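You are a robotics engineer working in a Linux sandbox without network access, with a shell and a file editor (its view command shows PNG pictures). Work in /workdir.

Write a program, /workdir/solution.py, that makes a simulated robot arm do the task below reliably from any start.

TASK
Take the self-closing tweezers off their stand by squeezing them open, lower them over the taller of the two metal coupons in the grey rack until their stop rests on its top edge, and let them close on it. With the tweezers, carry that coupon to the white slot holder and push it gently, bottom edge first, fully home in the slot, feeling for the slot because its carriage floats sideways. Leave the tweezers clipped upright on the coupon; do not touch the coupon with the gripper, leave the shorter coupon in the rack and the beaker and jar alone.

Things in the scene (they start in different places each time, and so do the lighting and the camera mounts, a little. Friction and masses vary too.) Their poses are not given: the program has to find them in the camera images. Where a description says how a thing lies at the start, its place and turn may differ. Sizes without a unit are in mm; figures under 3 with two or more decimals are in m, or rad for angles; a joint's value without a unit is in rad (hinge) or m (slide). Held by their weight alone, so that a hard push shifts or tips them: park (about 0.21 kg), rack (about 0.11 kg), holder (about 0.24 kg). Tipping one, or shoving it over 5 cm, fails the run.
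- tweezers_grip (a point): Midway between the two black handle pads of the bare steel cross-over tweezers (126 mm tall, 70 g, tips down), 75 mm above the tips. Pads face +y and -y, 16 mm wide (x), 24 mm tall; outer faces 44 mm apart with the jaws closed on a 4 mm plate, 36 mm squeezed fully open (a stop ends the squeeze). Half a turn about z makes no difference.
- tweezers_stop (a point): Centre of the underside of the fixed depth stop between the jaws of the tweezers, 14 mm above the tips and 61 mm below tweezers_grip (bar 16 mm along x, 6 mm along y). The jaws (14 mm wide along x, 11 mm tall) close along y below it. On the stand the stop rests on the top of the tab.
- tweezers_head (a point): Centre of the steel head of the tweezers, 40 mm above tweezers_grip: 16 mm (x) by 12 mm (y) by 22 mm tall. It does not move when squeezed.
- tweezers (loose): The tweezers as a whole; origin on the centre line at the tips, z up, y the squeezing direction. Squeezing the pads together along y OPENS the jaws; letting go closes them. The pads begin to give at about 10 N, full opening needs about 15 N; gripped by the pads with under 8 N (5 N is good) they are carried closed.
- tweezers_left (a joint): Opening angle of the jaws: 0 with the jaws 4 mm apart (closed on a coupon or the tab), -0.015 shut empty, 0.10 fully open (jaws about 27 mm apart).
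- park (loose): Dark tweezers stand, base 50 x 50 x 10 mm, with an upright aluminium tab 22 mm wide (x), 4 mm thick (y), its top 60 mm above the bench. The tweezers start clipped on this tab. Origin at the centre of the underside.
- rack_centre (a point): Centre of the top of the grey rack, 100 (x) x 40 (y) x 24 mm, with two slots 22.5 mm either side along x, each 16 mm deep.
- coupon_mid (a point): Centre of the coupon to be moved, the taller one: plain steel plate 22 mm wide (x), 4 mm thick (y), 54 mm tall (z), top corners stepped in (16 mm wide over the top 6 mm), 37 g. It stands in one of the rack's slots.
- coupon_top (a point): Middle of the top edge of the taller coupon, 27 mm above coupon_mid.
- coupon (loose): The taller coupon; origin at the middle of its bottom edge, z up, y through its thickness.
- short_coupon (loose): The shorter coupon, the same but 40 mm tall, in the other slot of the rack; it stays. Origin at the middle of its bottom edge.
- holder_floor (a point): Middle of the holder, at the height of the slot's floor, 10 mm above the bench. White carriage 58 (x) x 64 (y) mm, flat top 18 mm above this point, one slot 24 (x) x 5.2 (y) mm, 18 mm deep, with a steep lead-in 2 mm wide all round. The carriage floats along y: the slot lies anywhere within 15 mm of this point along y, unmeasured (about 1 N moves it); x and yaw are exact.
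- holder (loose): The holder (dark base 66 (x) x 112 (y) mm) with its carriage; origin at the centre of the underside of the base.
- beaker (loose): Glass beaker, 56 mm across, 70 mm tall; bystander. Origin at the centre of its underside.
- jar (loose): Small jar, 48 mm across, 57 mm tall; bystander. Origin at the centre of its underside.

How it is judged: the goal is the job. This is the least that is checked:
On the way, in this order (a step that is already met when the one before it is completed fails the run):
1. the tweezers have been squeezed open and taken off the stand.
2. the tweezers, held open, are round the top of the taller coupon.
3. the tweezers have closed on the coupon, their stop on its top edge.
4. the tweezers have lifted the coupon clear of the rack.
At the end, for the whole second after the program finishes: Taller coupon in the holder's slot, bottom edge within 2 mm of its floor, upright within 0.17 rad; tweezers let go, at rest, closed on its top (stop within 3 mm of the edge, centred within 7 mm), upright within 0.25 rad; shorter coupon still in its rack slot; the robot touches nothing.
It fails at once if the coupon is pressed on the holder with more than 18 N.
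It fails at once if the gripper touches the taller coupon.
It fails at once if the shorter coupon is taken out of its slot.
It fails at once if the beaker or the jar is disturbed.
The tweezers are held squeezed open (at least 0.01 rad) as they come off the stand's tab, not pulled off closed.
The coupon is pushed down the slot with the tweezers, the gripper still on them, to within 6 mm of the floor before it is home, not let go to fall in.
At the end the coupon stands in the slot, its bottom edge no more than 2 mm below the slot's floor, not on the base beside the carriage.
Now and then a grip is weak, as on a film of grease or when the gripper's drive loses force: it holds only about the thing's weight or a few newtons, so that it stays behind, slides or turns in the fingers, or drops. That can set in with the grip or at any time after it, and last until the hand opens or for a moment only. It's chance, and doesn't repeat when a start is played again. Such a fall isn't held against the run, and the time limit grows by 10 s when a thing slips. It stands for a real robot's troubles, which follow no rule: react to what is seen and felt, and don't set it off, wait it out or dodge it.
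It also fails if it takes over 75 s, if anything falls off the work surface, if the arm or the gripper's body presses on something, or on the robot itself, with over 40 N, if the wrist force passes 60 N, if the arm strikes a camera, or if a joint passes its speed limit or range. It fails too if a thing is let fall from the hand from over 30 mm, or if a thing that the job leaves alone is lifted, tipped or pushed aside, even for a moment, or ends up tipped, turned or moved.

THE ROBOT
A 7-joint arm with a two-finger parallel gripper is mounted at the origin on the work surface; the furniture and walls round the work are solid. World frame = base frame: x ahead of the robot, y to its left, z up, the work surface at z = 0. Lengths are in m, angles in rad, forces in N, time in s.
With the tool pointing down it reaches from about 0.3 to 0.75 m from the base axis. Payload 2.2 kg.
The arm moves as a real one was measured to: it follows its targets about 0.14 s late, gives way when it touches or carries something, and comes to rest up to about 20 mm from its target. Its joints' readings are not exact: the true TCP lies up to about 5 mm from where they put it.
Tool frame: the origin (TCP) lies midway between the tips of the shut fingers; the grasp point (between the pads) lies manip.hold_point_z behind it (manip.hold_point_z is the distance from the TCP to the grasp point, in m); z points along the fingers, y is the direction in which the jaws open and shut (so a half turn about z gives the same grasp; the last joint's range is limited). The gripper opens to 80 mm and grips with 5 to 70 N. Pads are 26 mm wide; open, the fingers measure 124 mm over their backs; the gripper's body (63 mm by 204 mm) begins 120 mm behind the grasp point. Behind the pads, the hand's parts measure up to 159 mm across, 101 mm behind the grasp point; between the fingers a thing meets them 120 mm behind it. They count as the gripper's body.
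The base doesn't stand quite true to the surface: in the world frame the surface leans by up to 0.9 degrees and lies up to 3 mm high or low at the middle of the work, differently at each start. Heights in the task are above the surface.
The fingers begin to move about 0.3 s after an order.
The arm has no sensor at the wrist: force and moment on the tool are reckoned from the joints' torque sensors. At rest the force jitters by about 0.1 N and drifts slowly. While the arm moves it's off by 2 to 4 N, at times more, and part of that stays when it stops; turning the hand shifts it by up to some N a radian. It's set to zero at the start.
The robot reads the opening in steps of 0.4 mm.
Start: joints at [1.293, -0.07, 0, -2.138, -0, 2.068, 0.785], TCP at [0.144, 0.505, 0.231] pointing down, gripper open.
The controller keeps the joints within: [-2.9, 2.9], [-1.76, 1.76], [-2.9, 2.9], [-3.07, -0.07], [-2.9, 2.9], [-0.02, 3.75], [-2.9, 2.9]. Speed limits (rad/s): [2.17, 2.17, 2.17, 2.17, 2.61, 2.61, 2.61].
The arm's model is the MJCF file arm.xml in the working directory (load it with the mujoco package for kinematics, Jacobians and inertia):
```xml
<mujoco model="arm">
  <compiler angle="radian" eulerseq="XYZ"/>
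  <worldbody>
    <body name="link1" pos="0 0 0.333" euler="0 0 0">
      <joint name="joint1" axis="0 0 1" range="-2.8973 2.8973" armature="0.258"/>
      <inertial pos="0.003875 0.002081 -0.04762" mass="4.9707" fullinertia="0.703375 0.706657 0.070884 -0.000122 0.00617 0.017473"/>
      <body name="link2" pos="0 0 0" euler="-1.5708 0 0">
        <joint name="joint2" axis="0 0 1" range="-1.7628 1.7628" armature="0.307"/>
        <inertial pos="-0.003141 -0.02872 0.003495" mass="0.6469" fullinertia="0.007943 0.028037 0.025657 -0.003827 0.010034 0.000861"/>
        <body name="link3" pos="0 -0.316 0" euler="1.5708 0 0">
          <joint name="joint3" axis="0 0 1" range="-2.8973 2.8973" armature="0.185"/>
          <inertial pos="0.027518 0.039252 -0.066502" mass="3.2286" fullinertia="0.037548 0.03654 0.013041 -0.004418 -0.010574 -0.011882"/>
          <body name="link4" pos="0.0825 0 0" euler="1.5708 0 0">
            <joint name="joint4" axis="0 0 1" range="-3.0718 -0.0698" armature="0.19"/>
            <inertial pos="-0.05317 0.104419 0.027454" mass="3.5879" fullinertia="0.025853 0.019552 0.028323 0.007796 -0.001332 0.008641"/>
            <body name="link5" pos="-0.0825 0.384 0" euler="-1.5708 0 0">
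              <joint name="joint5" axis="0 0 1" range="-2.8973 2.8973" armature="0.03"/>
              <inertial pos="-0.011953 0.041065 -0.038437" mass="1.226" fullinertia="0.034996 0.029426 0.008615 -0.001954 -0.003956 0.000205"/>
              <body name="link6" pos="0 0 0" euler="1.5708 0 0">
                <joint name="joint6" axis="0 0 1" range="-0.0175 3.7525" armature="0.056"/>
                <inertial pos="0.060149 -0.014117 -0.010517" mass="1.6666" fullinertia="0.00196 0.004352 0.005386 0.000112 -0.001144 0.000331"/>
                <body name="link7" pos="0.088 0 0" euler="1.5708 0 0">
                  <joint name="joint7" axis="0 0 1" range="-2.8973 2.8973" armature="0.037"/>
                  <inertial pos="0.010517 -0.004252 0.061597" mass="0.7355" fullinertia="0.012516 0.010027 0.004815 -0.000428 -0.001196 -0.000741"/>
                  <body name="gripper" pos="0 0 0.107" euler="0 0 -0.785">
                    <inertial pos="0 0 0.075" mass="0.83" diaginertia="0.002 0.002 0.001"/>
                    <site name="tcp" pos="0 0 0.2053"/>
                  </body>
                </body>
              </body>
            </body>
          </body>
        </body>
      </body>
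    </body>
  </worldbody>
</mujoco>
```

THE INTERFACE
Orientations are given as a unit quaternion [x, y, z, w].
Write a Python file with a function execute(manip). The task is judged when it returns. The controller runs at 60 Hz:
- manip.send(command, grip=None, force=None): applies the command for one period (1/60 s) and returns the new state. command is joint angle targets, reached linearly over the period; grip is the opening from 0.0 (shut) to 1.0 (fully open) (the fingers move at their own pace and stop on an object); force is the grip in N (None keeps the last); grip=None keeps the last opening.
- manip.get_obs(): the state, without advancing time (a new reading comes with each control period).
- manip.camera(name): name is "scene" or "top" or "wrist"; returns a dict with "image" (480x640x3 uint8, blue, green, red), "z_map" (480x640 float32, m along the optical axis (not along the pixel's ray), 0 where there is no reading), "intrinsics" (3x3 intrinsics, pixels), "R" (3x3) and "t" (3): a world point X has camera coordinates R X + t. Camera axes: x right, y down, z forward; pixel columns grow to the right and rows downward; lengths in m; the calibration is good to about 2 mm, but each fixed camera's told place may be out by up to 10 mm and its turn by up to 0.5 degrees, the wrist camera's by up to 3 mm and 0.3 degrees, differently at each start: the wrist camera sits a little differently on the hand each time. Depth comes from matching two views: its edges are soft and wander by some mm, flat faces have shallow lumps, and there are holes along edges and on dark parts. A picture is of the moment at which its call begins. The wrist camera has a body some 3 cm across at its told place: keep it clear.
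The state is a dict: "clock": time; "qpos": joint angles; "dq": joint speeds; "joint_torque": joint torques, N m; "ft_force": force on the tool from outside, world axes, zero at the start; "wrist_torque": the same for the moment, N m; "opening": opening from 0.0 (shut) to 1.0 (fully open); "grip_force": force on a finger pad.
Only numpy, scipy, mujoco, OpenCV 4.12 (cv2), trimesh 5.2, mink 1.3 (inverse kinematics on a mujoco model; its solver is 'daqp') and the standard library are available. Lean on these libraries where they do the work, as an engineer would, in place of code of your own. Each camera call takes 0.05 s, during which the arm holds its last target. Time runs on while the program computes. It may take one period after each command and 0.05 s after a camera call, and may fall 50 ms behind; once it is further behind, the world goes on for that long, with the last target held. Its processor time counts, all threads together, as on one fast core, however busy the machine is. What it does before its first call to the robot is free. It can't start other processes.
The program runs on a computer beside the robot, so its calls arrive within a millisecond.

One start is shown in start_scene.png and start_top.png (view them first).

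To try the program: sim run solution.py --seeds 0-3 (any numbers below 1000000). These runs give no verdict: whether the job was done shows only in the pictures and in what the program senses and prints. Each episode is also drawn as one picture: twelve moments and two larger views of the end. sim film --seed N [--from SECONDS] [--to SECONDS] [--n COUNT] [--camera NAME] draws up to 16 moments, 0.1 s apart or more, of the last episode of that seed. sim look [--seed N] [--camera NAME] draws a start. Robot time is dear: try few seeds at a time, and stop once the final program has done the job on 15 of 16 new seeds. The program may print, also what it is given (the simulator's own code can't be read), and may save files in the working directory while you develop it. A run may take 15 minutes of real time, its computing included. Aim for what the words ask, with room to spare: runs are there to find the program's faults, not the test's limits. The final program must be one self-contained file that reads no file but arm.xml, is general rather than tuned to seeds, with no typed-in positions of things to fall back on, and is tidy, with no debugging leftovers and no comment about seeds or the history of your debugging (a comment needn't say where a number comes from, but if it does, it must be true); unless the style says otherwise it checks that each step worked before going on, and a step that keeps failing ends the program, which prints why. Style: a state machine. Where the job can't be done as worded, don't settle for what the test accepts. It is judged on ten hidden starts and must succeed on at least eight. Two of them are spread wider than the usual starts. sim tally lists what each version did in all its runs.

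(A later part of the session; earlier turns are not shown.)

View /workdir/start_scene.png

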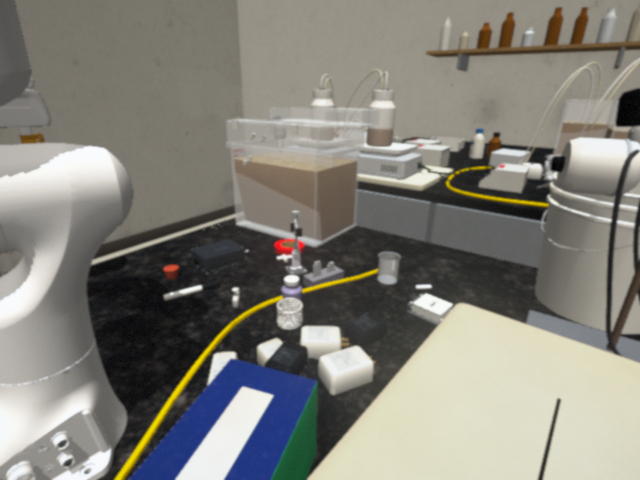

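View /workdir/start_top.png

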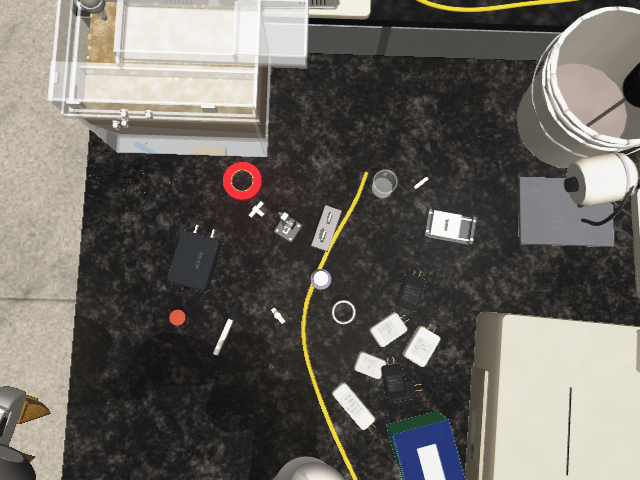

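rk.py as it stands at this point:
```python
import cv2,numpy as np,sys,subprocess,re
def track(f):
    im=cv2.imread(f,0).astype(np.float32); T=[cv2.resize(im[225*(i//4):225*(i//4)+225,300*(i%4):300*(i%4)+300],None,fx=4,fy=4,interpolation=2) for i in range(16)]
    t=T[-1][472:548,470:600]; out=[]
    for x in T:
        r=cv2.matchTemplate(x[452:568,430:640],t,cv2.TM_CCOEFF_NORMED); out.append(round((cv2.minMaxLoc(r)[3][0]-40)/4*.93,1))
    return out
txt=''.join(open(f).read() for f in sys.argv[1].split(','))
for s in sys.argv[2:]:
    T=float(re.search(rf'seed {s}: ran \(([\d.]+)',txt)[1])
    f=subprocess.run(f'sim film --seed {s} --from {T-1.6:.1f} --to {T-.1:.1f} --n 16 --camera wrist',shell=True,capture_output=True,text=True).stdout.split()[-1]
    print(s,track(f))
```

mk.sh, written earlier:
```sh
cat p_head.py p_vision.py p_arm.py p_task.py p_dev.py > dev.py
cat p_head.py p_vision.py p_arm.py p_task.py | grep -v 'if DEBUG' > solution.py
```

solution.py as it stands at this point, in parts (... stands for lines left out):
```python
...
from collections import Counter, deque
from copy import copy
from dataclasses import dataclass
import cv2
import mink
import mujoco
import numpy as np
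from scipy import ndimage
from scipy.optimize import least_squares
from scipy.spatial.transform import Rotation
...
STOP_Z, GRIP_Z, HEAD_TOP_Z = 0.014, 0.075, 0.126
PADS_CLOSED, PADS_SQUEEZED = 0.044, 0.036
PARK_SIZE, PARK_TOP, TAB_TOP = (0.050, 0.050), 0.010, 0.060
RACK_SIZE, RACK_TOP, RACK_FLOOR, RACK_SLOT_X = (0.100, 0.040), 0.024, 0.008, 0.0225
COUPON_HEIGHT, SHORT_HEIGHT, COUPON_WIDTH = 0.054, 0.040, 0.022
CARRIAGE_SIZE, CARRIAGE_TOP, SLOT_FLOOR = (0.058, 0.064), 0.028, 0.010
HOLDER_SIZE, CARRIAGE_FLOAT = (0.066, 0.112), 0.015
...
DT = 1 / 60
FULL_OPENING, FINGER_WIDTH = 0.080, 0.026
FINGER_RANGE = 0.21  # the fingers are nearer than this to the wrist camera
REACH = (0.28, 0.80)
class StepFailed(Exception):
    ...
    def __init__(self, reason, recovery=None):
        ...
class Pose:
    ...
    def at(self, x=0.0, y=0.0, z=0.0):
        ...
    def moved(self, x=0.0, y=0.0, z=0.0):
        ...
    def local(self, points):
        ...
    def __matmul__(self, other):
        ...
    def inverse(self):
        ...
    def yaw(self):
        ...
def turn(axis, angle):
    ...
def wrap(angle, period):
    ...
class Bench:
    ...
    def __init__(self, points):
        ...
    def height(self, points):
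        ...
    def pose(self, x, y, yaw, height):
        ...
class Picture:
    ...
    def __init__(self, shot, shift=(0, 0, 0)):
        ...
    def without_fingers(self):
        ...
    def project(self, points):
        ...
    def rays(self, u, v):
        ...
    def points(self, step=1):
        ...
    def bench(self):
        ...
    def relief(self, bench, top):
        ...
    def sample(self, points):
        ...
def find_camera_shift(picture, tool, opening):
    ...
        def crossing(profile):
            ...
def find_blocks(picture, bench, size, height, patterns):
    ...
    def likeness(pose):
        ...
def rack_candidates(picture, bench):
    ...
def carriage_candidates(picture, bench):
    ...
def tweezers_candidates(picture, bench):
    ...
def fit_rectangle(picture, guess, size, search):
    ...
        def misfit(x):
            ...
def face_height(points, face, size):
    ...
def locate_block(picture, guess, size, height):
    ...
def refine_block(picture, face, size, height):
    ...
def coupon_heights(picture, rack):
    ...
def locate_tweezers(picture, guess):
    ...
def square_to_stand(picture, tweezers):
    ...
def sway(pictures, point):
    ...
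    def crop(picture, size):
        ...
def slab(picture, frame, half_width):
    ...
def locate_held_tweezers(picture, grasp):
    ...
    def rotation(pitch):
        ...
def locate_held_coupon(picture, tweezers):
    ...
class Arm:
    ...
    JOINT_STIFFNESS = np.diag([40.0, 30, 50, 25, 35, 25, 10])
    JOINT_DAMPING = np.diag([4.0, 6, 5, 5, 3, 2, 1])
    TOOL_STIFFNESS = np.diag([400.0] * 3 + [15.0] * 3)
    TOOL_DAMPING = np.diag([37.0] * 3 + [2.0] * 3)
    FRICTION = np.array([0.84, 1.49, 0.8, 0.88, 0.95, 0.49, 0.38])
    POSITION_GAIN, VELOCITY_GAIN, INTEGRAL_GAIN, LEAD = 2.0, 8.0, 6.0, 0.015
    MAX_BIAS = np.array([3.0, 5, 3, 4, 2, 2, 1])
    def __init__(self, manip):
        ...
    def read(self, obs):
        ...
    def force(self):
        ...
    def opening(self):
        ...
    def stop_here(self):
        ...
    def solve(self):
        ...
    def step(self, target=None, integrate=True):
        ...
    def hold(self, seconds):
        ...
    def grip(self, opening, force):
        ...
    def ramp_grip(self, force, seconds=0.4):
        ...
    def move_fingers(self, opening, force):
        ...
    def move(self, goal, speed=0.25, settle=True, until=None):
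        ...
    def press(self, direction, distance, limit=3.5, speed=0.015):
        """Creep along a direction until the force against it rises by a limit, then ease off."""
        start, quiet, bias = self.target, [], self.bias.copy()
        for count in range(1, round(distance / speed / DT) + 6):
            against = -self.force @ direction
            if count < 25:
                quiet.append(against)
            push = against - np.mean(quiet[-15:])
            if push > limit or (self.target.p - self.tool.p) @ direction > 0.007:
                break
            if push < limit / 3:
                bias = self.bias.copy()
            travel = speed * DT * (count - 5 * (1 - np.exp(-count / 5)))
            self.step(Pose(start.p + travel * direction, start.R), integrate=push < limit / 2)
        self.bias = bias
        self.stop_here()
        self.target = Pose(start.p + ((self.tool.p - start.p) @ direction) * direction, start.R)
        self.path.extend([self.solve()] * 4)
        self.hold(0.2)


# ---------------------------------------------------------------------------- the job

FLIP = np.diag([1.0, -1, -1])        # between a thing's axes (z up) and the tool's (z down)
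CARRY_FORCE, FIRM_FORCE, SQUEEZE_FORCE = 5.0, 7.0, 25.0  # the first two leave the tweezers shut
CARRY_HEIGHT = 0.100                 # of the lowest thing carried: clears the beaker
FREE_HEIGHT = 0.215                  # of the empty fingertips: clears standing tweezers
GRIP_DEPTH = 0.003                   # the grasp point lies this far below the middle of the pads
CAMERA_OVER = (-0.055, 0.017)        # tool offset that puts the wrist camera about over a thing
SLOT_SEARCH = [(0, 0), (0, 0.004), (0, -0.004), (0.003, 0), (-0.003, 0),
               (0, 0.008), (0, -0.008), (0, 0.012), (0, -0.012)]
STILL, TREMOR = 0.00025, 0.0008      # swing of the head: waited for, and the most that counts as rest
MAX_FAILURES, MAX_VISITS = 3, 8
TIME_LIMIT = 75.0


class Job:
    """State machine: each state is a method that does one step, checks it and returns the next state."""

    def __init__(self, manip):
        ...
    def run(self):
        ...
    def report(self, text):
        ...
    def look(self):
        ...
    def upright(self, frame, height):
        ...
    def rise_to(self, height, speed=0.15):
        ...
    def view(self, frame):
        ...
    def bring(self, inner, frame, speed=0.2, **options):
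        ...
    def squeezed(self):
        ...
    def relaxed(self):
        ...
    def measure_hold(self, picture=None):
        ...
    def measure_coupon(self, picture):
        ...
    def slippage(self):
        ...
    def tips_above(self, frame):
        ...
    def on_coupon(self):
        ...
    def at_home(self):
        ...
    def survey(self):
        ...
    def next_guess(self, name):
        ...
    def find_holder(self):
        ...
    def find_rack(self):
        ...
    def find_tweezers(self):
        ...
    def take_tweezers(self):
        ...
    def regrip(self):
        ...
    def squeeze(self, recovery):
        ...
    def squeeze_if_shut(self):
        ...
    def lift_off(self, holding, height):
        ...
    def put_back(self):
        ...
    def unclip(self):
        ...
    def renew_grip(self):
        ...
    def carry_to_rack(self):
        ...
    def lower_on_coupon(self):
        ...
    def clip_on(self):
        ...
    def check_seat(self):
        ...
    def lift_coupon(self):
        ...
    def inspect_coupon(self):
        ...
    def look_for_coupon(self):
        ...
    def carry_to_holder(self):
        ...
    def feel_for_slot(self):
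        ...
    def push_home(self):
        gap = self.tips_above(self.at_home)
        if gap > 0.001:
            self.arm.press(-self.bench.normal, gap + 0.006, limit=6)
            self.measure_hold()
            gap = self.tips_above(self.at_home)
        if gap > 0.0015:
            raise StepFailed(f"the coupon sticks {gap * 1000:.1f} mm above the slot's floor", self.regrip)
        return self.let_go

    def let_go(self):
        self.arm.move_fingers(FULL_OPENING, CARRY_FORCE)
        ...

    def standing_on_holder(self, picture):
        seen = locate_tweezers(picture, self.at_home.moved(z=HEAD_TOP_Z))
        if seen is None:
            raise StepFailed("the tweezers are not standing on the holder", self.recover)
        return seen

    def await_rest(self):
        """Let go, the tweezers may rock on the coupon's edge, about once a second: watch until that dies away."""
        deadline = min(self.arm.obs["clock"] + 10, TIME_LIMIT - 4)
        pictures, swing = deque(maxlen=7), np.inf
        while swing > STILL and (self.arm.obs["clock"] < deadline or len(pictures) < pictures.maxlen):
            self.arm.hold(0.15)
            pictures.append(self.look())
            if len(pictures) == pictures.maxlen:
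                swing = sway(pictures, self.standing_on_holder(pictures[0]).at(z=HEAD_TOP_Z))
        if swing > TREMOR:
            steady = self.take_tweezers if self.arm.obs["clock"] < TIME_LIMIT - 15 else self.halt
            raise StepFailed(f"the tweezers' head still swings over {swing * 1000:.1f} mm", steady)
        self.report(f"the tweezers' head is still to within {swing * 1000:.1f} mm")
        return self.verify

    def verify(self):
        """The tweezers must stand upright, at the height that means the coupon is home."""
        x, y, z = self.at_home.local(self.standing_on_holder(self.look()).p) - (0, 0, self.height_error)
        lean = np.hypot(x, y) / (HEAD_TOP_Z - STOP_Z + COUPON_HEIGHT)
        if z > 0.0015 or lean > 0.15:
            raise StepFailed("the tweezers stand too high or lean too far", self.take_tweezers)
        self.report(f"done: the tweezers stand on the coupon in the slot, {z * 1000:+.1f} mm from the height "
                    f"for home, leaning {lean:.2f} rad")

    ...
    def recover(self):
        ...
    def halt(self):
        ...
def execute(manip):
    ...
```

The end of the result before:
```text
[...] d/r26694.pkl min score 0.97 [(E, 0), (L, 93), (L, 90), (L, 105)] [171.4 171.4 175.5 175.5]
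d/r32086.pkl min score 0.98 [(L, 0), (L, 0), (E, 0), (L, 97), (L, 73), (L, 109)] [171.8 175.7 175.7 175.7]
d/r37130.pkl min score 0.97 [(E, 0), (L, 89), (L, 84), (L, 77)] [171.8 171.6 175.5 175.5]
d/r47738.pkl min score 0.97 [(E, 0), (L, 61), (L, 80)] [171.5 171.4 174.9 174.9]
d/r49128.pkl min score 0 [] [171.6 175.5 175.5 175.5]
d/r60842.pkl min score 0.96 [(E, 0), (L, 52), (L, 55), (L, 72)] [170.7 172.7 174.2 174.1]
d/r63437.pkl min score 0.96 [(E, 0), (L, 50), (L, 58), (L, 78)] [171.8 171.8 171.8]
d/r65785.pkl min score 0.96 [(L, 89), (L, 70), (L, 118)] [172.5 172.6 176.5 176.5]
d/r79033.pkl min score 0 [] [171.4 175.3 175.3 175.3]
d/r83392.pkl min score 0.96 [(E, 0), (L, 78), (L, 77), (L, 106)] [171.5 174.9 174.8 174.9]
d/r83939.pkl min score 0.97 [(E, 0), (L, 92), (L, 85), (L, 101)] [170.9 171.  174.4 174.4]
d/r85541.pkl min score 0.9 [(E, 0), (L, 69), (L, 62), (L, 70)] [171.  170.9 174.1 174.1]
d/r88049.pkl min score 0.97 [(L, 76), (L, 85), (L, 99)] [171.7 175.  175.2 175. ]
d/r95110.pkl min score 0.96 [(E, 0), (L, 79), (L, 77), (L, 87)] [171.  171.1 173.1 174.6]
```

```bash
cd /workdir; awk 'length>120' solution.py; grep -niE "debug|seed" solution.py; sim run solution.py --seeds 400-407 > f5.txt; sim run solution.py --seeds 408-415 > f6.txt; cat f5.txt f6.txt | grep -E "^seed.*(ran|stop)|failed|giving|done|moved|still|Error" | cut -c1-135; grep -ho "joint_speed': [0-9.]*" f5.txt f6.txt | sort | tail -1; sim tally | tail -2;  python - <<'E'
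import cv2,glob,numpy as np
ims=[]
for s in range(400,416):
    im=cv2.imread(glob.glob(f'pics/film_*_{s}.png')[0]); a=np.hstack([im[780:1000,170:390],im[770:990,780:1040]]); a=cv2.convertScaleAbs(a,alpha=1.4); cv2.putText(a,str(s),(4,16),0,.55,(0,255,0),2); ims.append(a)
cv2.imwrite('m.png',np.vstack([np.hstack(ims[i:i+4]) for i in range(0,16,4)]))
E
```

View /workdir/m.png

```text
seed 400: ran (28.72 s, 0.08 s of it while the program computed)
     27.3 s  the tweezers' head is still to within 0.2 mm
     27.3 s  done: the tweezers stand on the coupon in the slot, -0.6 mm from the height for home, leaning 0.09 rad
seed 401: ran (29.65 s, 0.12 s of it while the program computed)
     28.2 s  the tweezers' head is still to within 0.2 mm
     28.2 s  done: the tweezers stand on the coupon in the slot, -0.2 mm from the height for home, leaning 0.01 rad
seed 402: ran (38.54 s, 0.07 s of it while the program computed)
     37.1 s  the tweezers' head is still to within 0.8 mm
     37.1 s  done: the tweezers stand on the coupon in the slot, -0.7 mm from the height for home, leaning 0.02 rad
seed 403: ran (30.8 s, 0.15 s of it while the program computed)
     29.4 s  the tweezers' head is still to within 0.2 mm
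     29.4 s  done: the tweezers stand on the coupon in the slot, -0.2 mm from the height for home, leaning 0.08 rad
seed 404: ran (30.75 s, 0.13 s of it while the program computed)
     29.4 s  the tweezers' head is still to within 0.2 mm
     29.4 s  done: the tweezers stand on the coupon in the slot, -1.2 mm from the height for home, leaning 0.09 rad
seed 405: ran (36.88 s, 0.11 s of it while the program computed)
     35.5 s  the tweezers' head is still to within 0.2 mm
     35.5 s  done: the tweezers stand on the coupon in the slot, -0.6 mm from the height for home, leaning 0.01 rad
seed 406: ran (49.93 s, 0.12 s of it while the program computed)
     37.0 s  await_rest failed: the tweezers' head still swings over 0.9 mm
     48.5 s  the tweezers' head is still to within 0.2 mm
     48.5 s  done: the tweezers stand on the coupon in the slot, -0.7 mm from the height for home, leaning 0.01 rad
seed 407: ran (68.78 s, 0.12 s of it while the program computed)
     37.4 s  await_rest failed: the tweezers' head still swings over 0.9 mm
     52.6 s  await_rest failed: the tweezers' head still swings over 1.0 mm
     67.4 s  await_rest failed: the tweezers' head still swings over 0.9 mm
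     67.4 s  giving up: await_rest keeps failing
seed 408: ran (33.52 s, 0.12 s of it while the program computed)
     32.1 s  the tweezers' head is still to within 0.2 mm
     32.1 s  done: the tweezers stand on the coupon in the slot, -0.8 mm from the height for home, leaning 0.02 rad
seed 409: ran (68.12 s, 0.13 s of it while the program computed)
     36.5 s  await_rest failed: the tweezers' head still swings over 1.3 mm
     51.5 s  await_rest failed: the tweezers' head still swings over 1.2 mm
     66.7 s  the tweezers' head is still to within 0.7 mm
     66.7 s  done: the tweezers stand on the coupon in the slot, -0.1 mm from the height for home, leaning 0.01 rad
seed 410: ran (68.05 s, 0.12 s of it while the program computed)
     36.7 s  await_rest failed: the tweezers' head still swings over 0.9 mm
     51.9 s  await_rest failed: the tweezers' head still swings over 1.5 mm
     66.7 s  await_rest failed: the tweezers' head still swings over 1.7 mm
     66.7 s  giving up: await_rest keeps failing
seed 411: ran (53.35 s, 0.12 s of it while the program computed)
     36.8 s  await_rest failed: the tweezers' head still swings over 1.1 mm
     52.0 s  the tweezers' head is still to within 0.6 mm
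     52.0 s  done: the tweezers stand on the coupon in the slot, -0.4 mm from the height for home, leaning 0.01 rad
seed 412: ran (29.15 s, 0.12 s of it while the program computed)
     27.8 s  the tweezers' head is still to within 0.2 mm
     27.8 s  done: the tweezers stand on the coupon in the slot, -0.5 mm from the height for home, leaning 0.09 rad
seed 413: ran (30.43 s, 0.12 s of it while the program computed)
     29.0 s  the tweezers' head is still to within 0.1 mm
     29.0 s  done: the tweezers stand on the coupon in the slot, -0.6 mm from the height for home, leaning 0.08 rad
seed 414: ran (29.79 s, 0.09 s of it while the program computed)
     28.4 s  the tweezers' head is still to within 0.2 mm
     28.4 s  done: the tweezers stand on the coupon in the slot, -1.5 mm from the height for home, leaning 0.08 rad
seed 415: ran (29.37 s, 0.08 s of it while the program computed)
     28.0 s  the tweezers' head is still to within 0.2 mm
     28.0 s  done: the tweezers stand on the coupon in the slot, -0.3 mm from the height for home, leaning 0.00 rad
joint_speed': 0.66
version 14, dev.py: 1 runs, on seeds 311; peak wrist force 6 N, highest fall 0 mm, largest shift of a thing to be left alone 0 mm
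version 15, solution.py as it stands: 16 runs, on seeds 400-415; peak wrist force 6 N, highest fall 1 mm, largest shift of a thing to be left alone 0 mm
```

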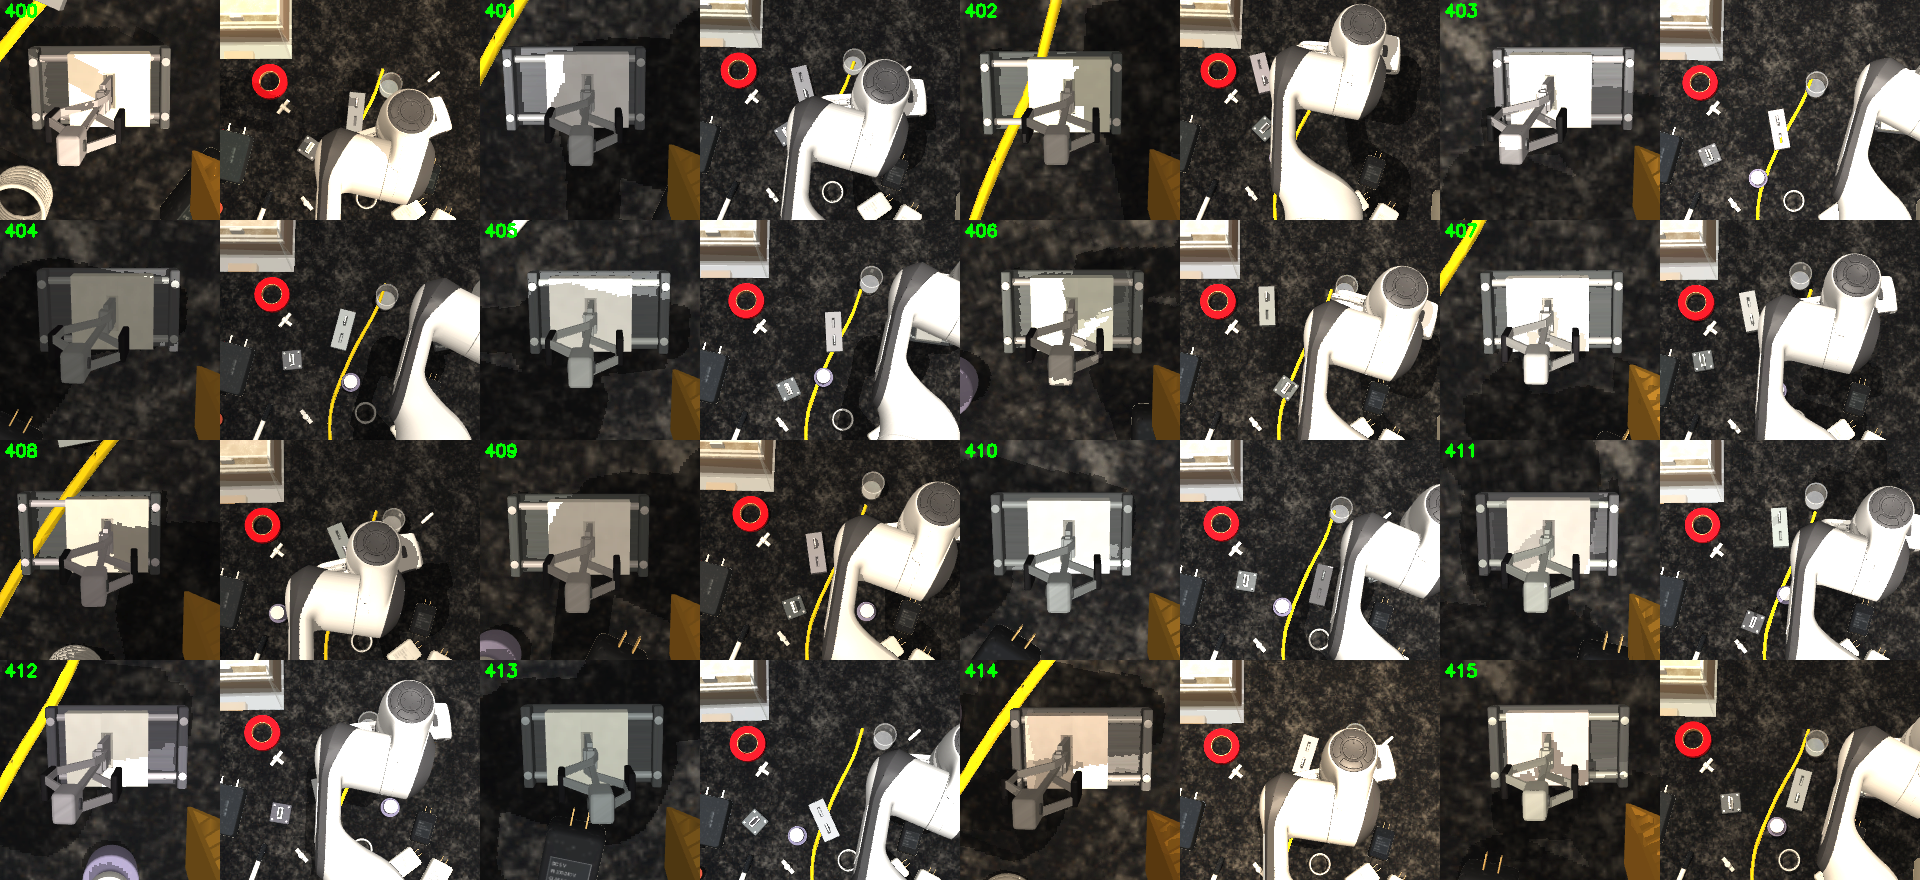

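```bash
cd /workdir; python - <<'E'
def rep(s,a,b):
    assert s.count(a)==1,(s.count(a),a); return s.replace(a,b)
s=open('p_task.py').read()
s=rep(s,'''        return self.let_go

    def let_go(self):
''','''        return self.steady

    def steady(self):
        """Balanced on its thin edge the coupon would rock on and on: ease it towards one wall of the slot."""
        pivot = self.held.moved(z=STOP_Z - COUPON_HEIGHT + (CARRIAGE_TOP - SLOT_FLOOR) / 2)
        self.bring(pivot, Pose((self.arm.target @ pivot).p, self.carriage.R @ turn("x", REST_TILT)), 0.012)
        return self.let_go

    def let_go(self):
''')
a=s.index("    def await_rest"); b=s.index("    def verify")
s=s[:a]+'''    def await_rest(self):
        """Watch the head until it has kept still for over a second."""
        pictures = deque(maxlen=7)
        for _ in range(35):
            self.arm.hold(0.15)
            pictures.append(self.look())
            if len(pictures) == pictures.maxlen:
                swing = sway(pictures, self.standing_on_holder(pictures[0]).at(z=HEAD_TOP_Z))
                if swing < 0.0003:
                    return self.verify
        retry = self.take_tweezers if self.arm.obs["clock"] < TIME_LIMIT - 18 else self.halt
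        raise StepFailed(f"the tweezers' head still swings over {swing * 1000:.1f} mm", retry)

'''+s[b:]
s=rep(s,"STILL, TREMOR = 0.00025, 0.0008      # swing of the head: waited for, and the most that counts as rest\n","REST_TILT = 0.05                     # rad: past the coupon's tipping point, within the slot's play\n")
open('p_task.py','w').write(s)
E
sh mk.sh; sim run solution.py --seeds 407,410 > f7.txt; grep -E "^seed.*(ran|stop)|peaks|failed|giving|done|steady|let_go|await|Error" f7.txt | cut -c1-135; python rk.py f7.txt 407 410
```

```text
seed 407: ran (30.83 s, 0.08 s of it while the program computed)
  peaks (forces smoothed over 0.04 s; joint_speed as a share of its limit): {'wrist_N': 4.6, 'joint_speed': 0.57}
     25.2 s  steady
     26.1 s  let_go
     28.1 s  await_rest
     29.4 s  done: the tweezers stand on the coupon in the slot, -0.5 mm from the height for home, leaning 0.08 rad
seed 410: ran (29.97 s, 0.11 s of it while the program computed)
  peaks (forces smoothed over 0.04 s; joint_speed as a share of its limit): {'wrist_N': 6.13, 'joint_speed': 0.57}
     24.4 s  steady
     25.3 s  let_go
     27.2 s  await_rest
     28.6 s  done: the tweezers stand on the coupon in the slot, -0.6 mm from the height for home, leaning 0.08 rad
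407 [0.0, 0.0, 0.0, 0.0, 0.0, 0.0, 0.0, 0.0, 0.0, 0.0, 0.0, 0.0, 0.0, 0.0, 0.0, 0.0]
410 [0.0, 0.0, 0.0, 0.0, 0.0, 0.0, 0.0, 0.0, 0.0, 0.0, 0.0, 0.0, 0.0, 0.0, 0.0, 0.0]
```

```bash
cd /workdir; awk 'length>120' solution.py; grep -niE "debug|seed" solution.py; sim run solution.py --seeds 500-507 > f8.txt; sim run solution.py --seeds 508-515 > f9.txt; cat f8.txt f9.txt | grep -E "^seed.*(stop)|failed|giving|done|moved|Error" | cut -c1-135; grep -ho "joint_speed': [0-9.]*" f8.txt f9.txt | sort | tail -1; grep -ho "wrist_N': [0-9.]*" f8.txt f9.txt | sort | tail -1; sim tally | tail -2;  python - <<'E'
import cv2,glob,numpy as np
ims=[]
for s in range(500,516):
    im=cv2.imread(glob.glob(f'pics/film_*_{s}.png')[0]); a=np.hstack([im[780:1000,170:390],im[770:990,780:1040]]); a=cv2.convertScaleAbs(a,alpha=1.4); cv2.putText(a,str(s),(4,16),0,.55,(0,255,0),2); ims.append(a)
cv2.imwrite('m.png',np.vstack([np.hstack(ims[i:i+4]) for i in range(0,16,4)]))
E
```

View /workdir/m.png

```text
     30.0 s  done: the tweezers stand on the coupon in the slot, -0.3 mm from the height for home, leaning 0.09 rad
     28.9 s  done: the tweezers stand on the coupon in the slot, -0.1 mm from the height for home, leaning 0.04 rad
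     27.4 s  done: the tweezers stand on the coupon in the slot, -0.4 mm from the height for home, leaning 0.08 rad
     30.1 s  done: the tweezers stand on the coupon in the slot, -1.0 mm from the height for home, leaning 0.07 rad
     29.7 s  done: the tweezers stand on the coupon in the slot, -0.3 mm from the height for home, leaning 0.08 rad
     28.2 s  done: the tweezers stand on the coupon in the slot, -0.2 mm from the height for home, leaning 0.08 rad
     29.1 s  done: the tweezers stand on the coupon in the slot, -0.8 mm from the height for home, leaning 0.08 rad
     28.9 s  done: the tweezers stand on the coupon in the slot, -0.7 mm from the height for home, leaning 0.08 rad
     29.4 s  done: the tweezers stand on the coupon in the slot, -0.9 mm from the height for home, leaning 0.08 rad
     30.3 s  done: the tweezers stand on the coupon in the slot, -0.3 mm from the height for home, leaning 0.08 rad
     29.1 s  done: the tweezers stand on the coupon in the slot, -1.4 mm from the height for home, leaning 0.08 rad
     30.6 s  done: the tweezers stand on the coupon in the slot, -0.3 mm from the height for home, leaning 0.08 rad
     28.0 s  done: the tweezers stand on the coupon in the slot, -0.8 mm from the height for home, leaning 0.08 rad
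     28.9 s  done: the tweezers stand on the coupon in the slot, -0.6 mm from the height for home, leaning 0.08 rad
     28.4 s  done: the tweezers stand on the coupon in the slot, -1.2 mm from the height for home, leaning 0.09 rad
     28.8 s  done: the tweezers stand on the coupon in the slot, -0.9 mm from the height for home, leaning 0.08 rad
joint_speed': 0.68
wrist_N': 6.37
version 15, solution.py: 16 runs, on seeds 400-415; peak wrist force 6 N, highest fall 1 mm, largest shift of a thing to be left alone 0 mm
version 16, solution.py as it stands: 18 runs, on seeds 407,410,500-515; peak wrist force 6 N, highest fall 1 mm, largest shift of a thing to be left alone 0 mm
```

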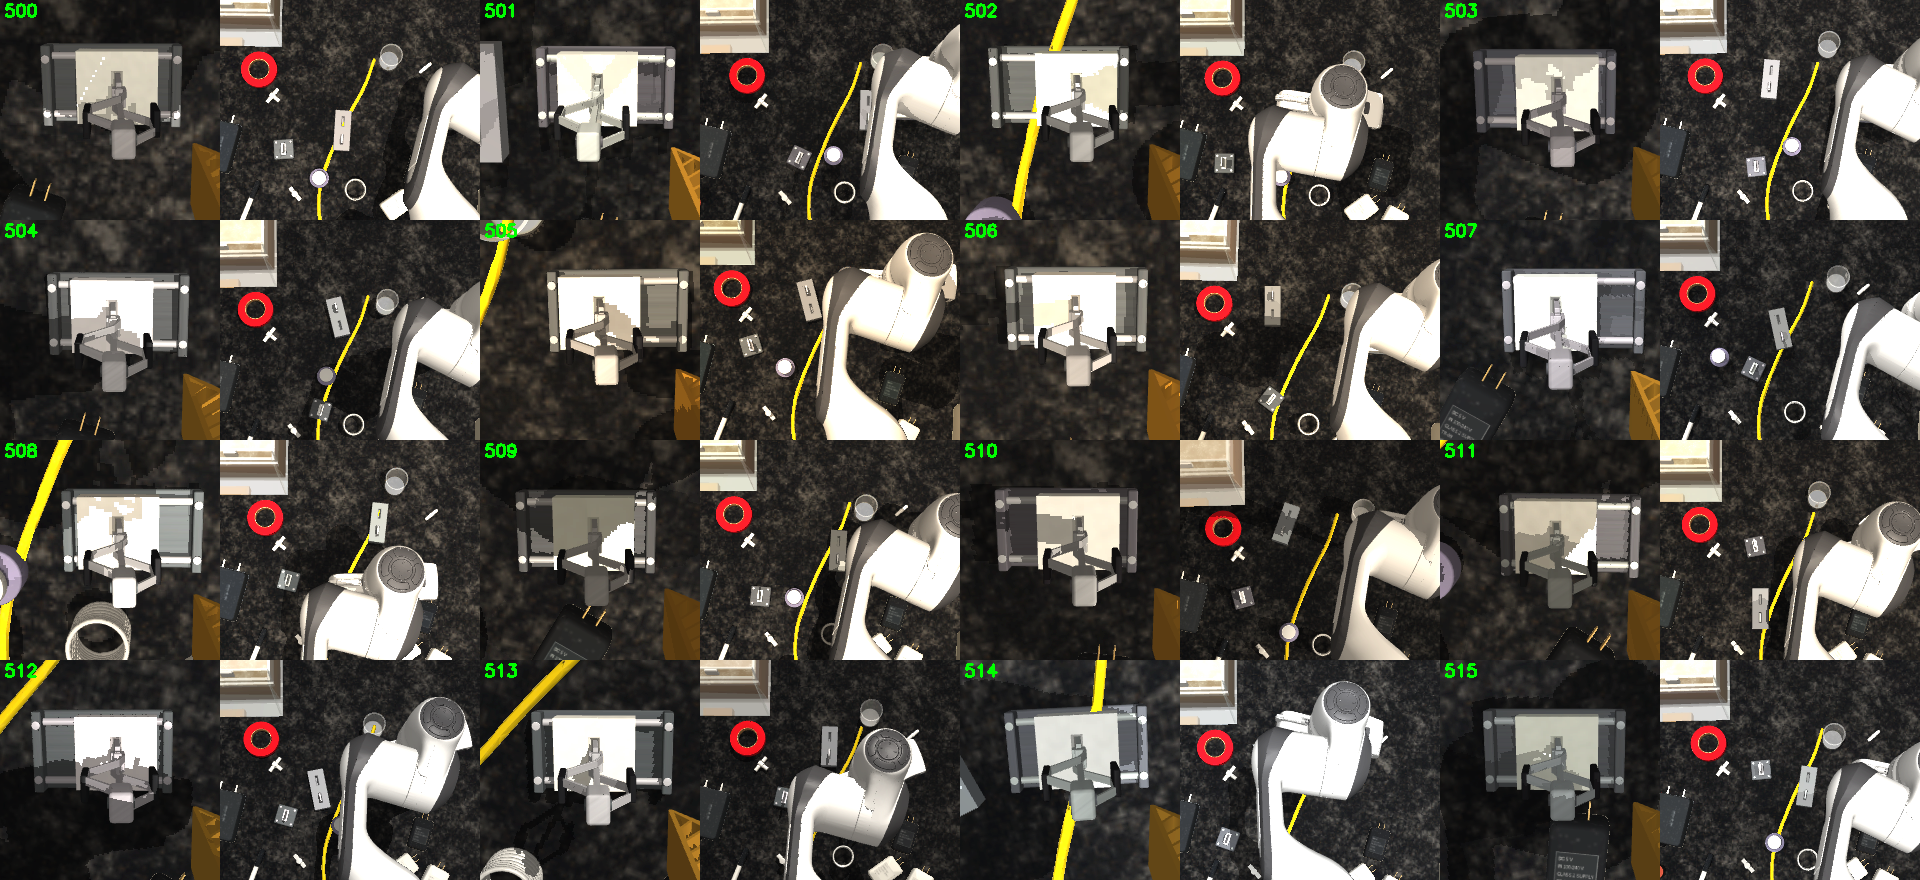

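```bash
cd /workdir; awk '/^seed 514: ran/{p=1} /^seed 515: ran/{p=0} p' f9.txt; sim film --seed 514 --from 19.5 --to 27 --n 16 --camera wrist; cp $(ls -t pics/part_*_514.png | head -1) m.png
```

View /workdir/m.png

```text
seed 514: ran (29.83 s, 0.1 s of it while the program computed)
  peaks (forces smoothed over 0.04 s; joint_speed as a share of its limit): {'wrist_N': 4.51, 'joint_speed': 0.61}
  printed:
      0.0 s  survey
      0.0 s  find_holder
      3.0 s  find_rack
      4.0 s  find_tweezers
      5.7 s  take_tweezers
      8.8 s  unclip
     10.9 s  carry_to_rack
     12.7 s  lower_on_coupon
     15.6 s  clip_on
     16.4 s  check_seat
     16.4 s  lift_coupon
     18.5 s  inspect_coupon
     18.9 s  carry_to_holder
     21.7 s  feel_for_slot
     24.3 s  push_home
     24.3 s  steady
     25.2 s  let_go
     27.1 s  await_rest
     28.4 s  verify
     28.4 s  done: the tweezers stand on the coupon in the slot, -1.2 mm from the height for home, leaning 0.09 rad
picture: /workdir/pics/part_21_514.png
```

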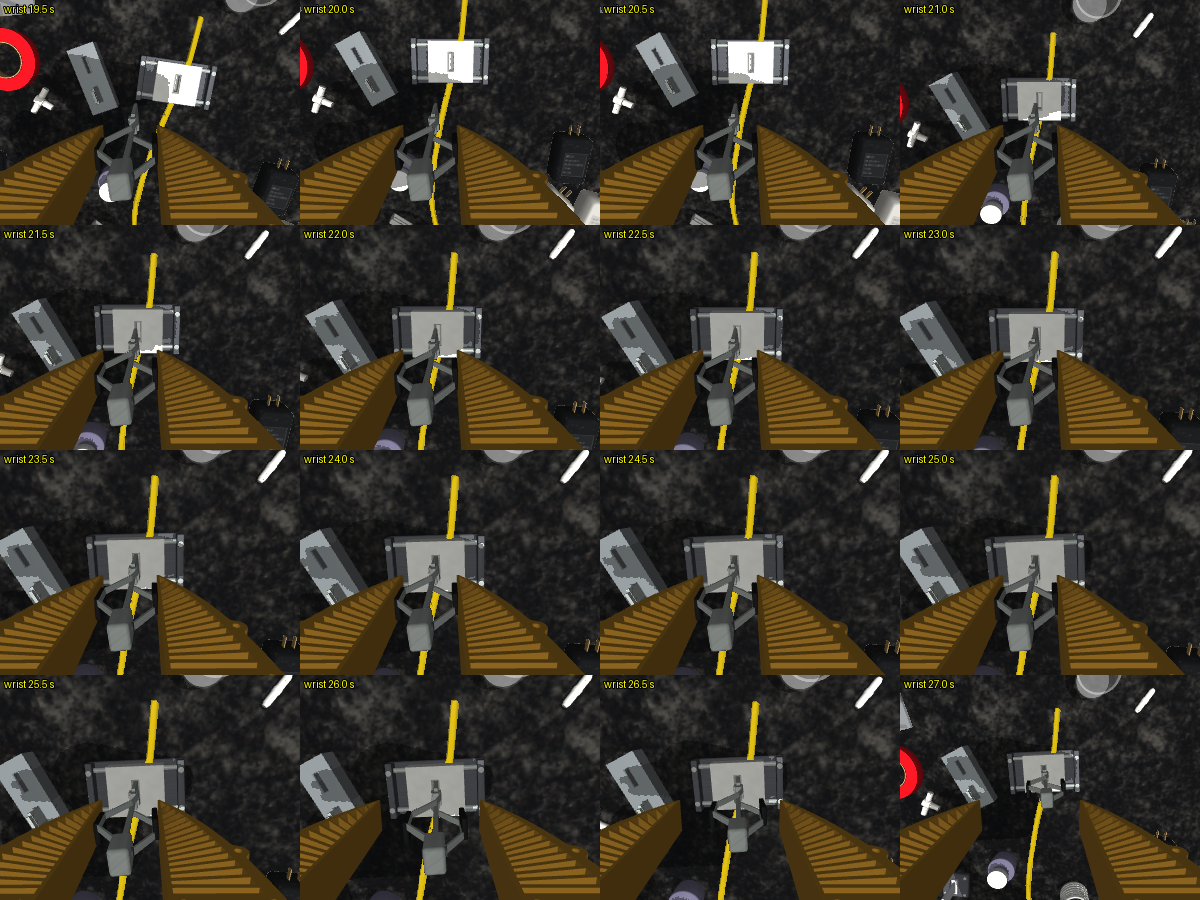

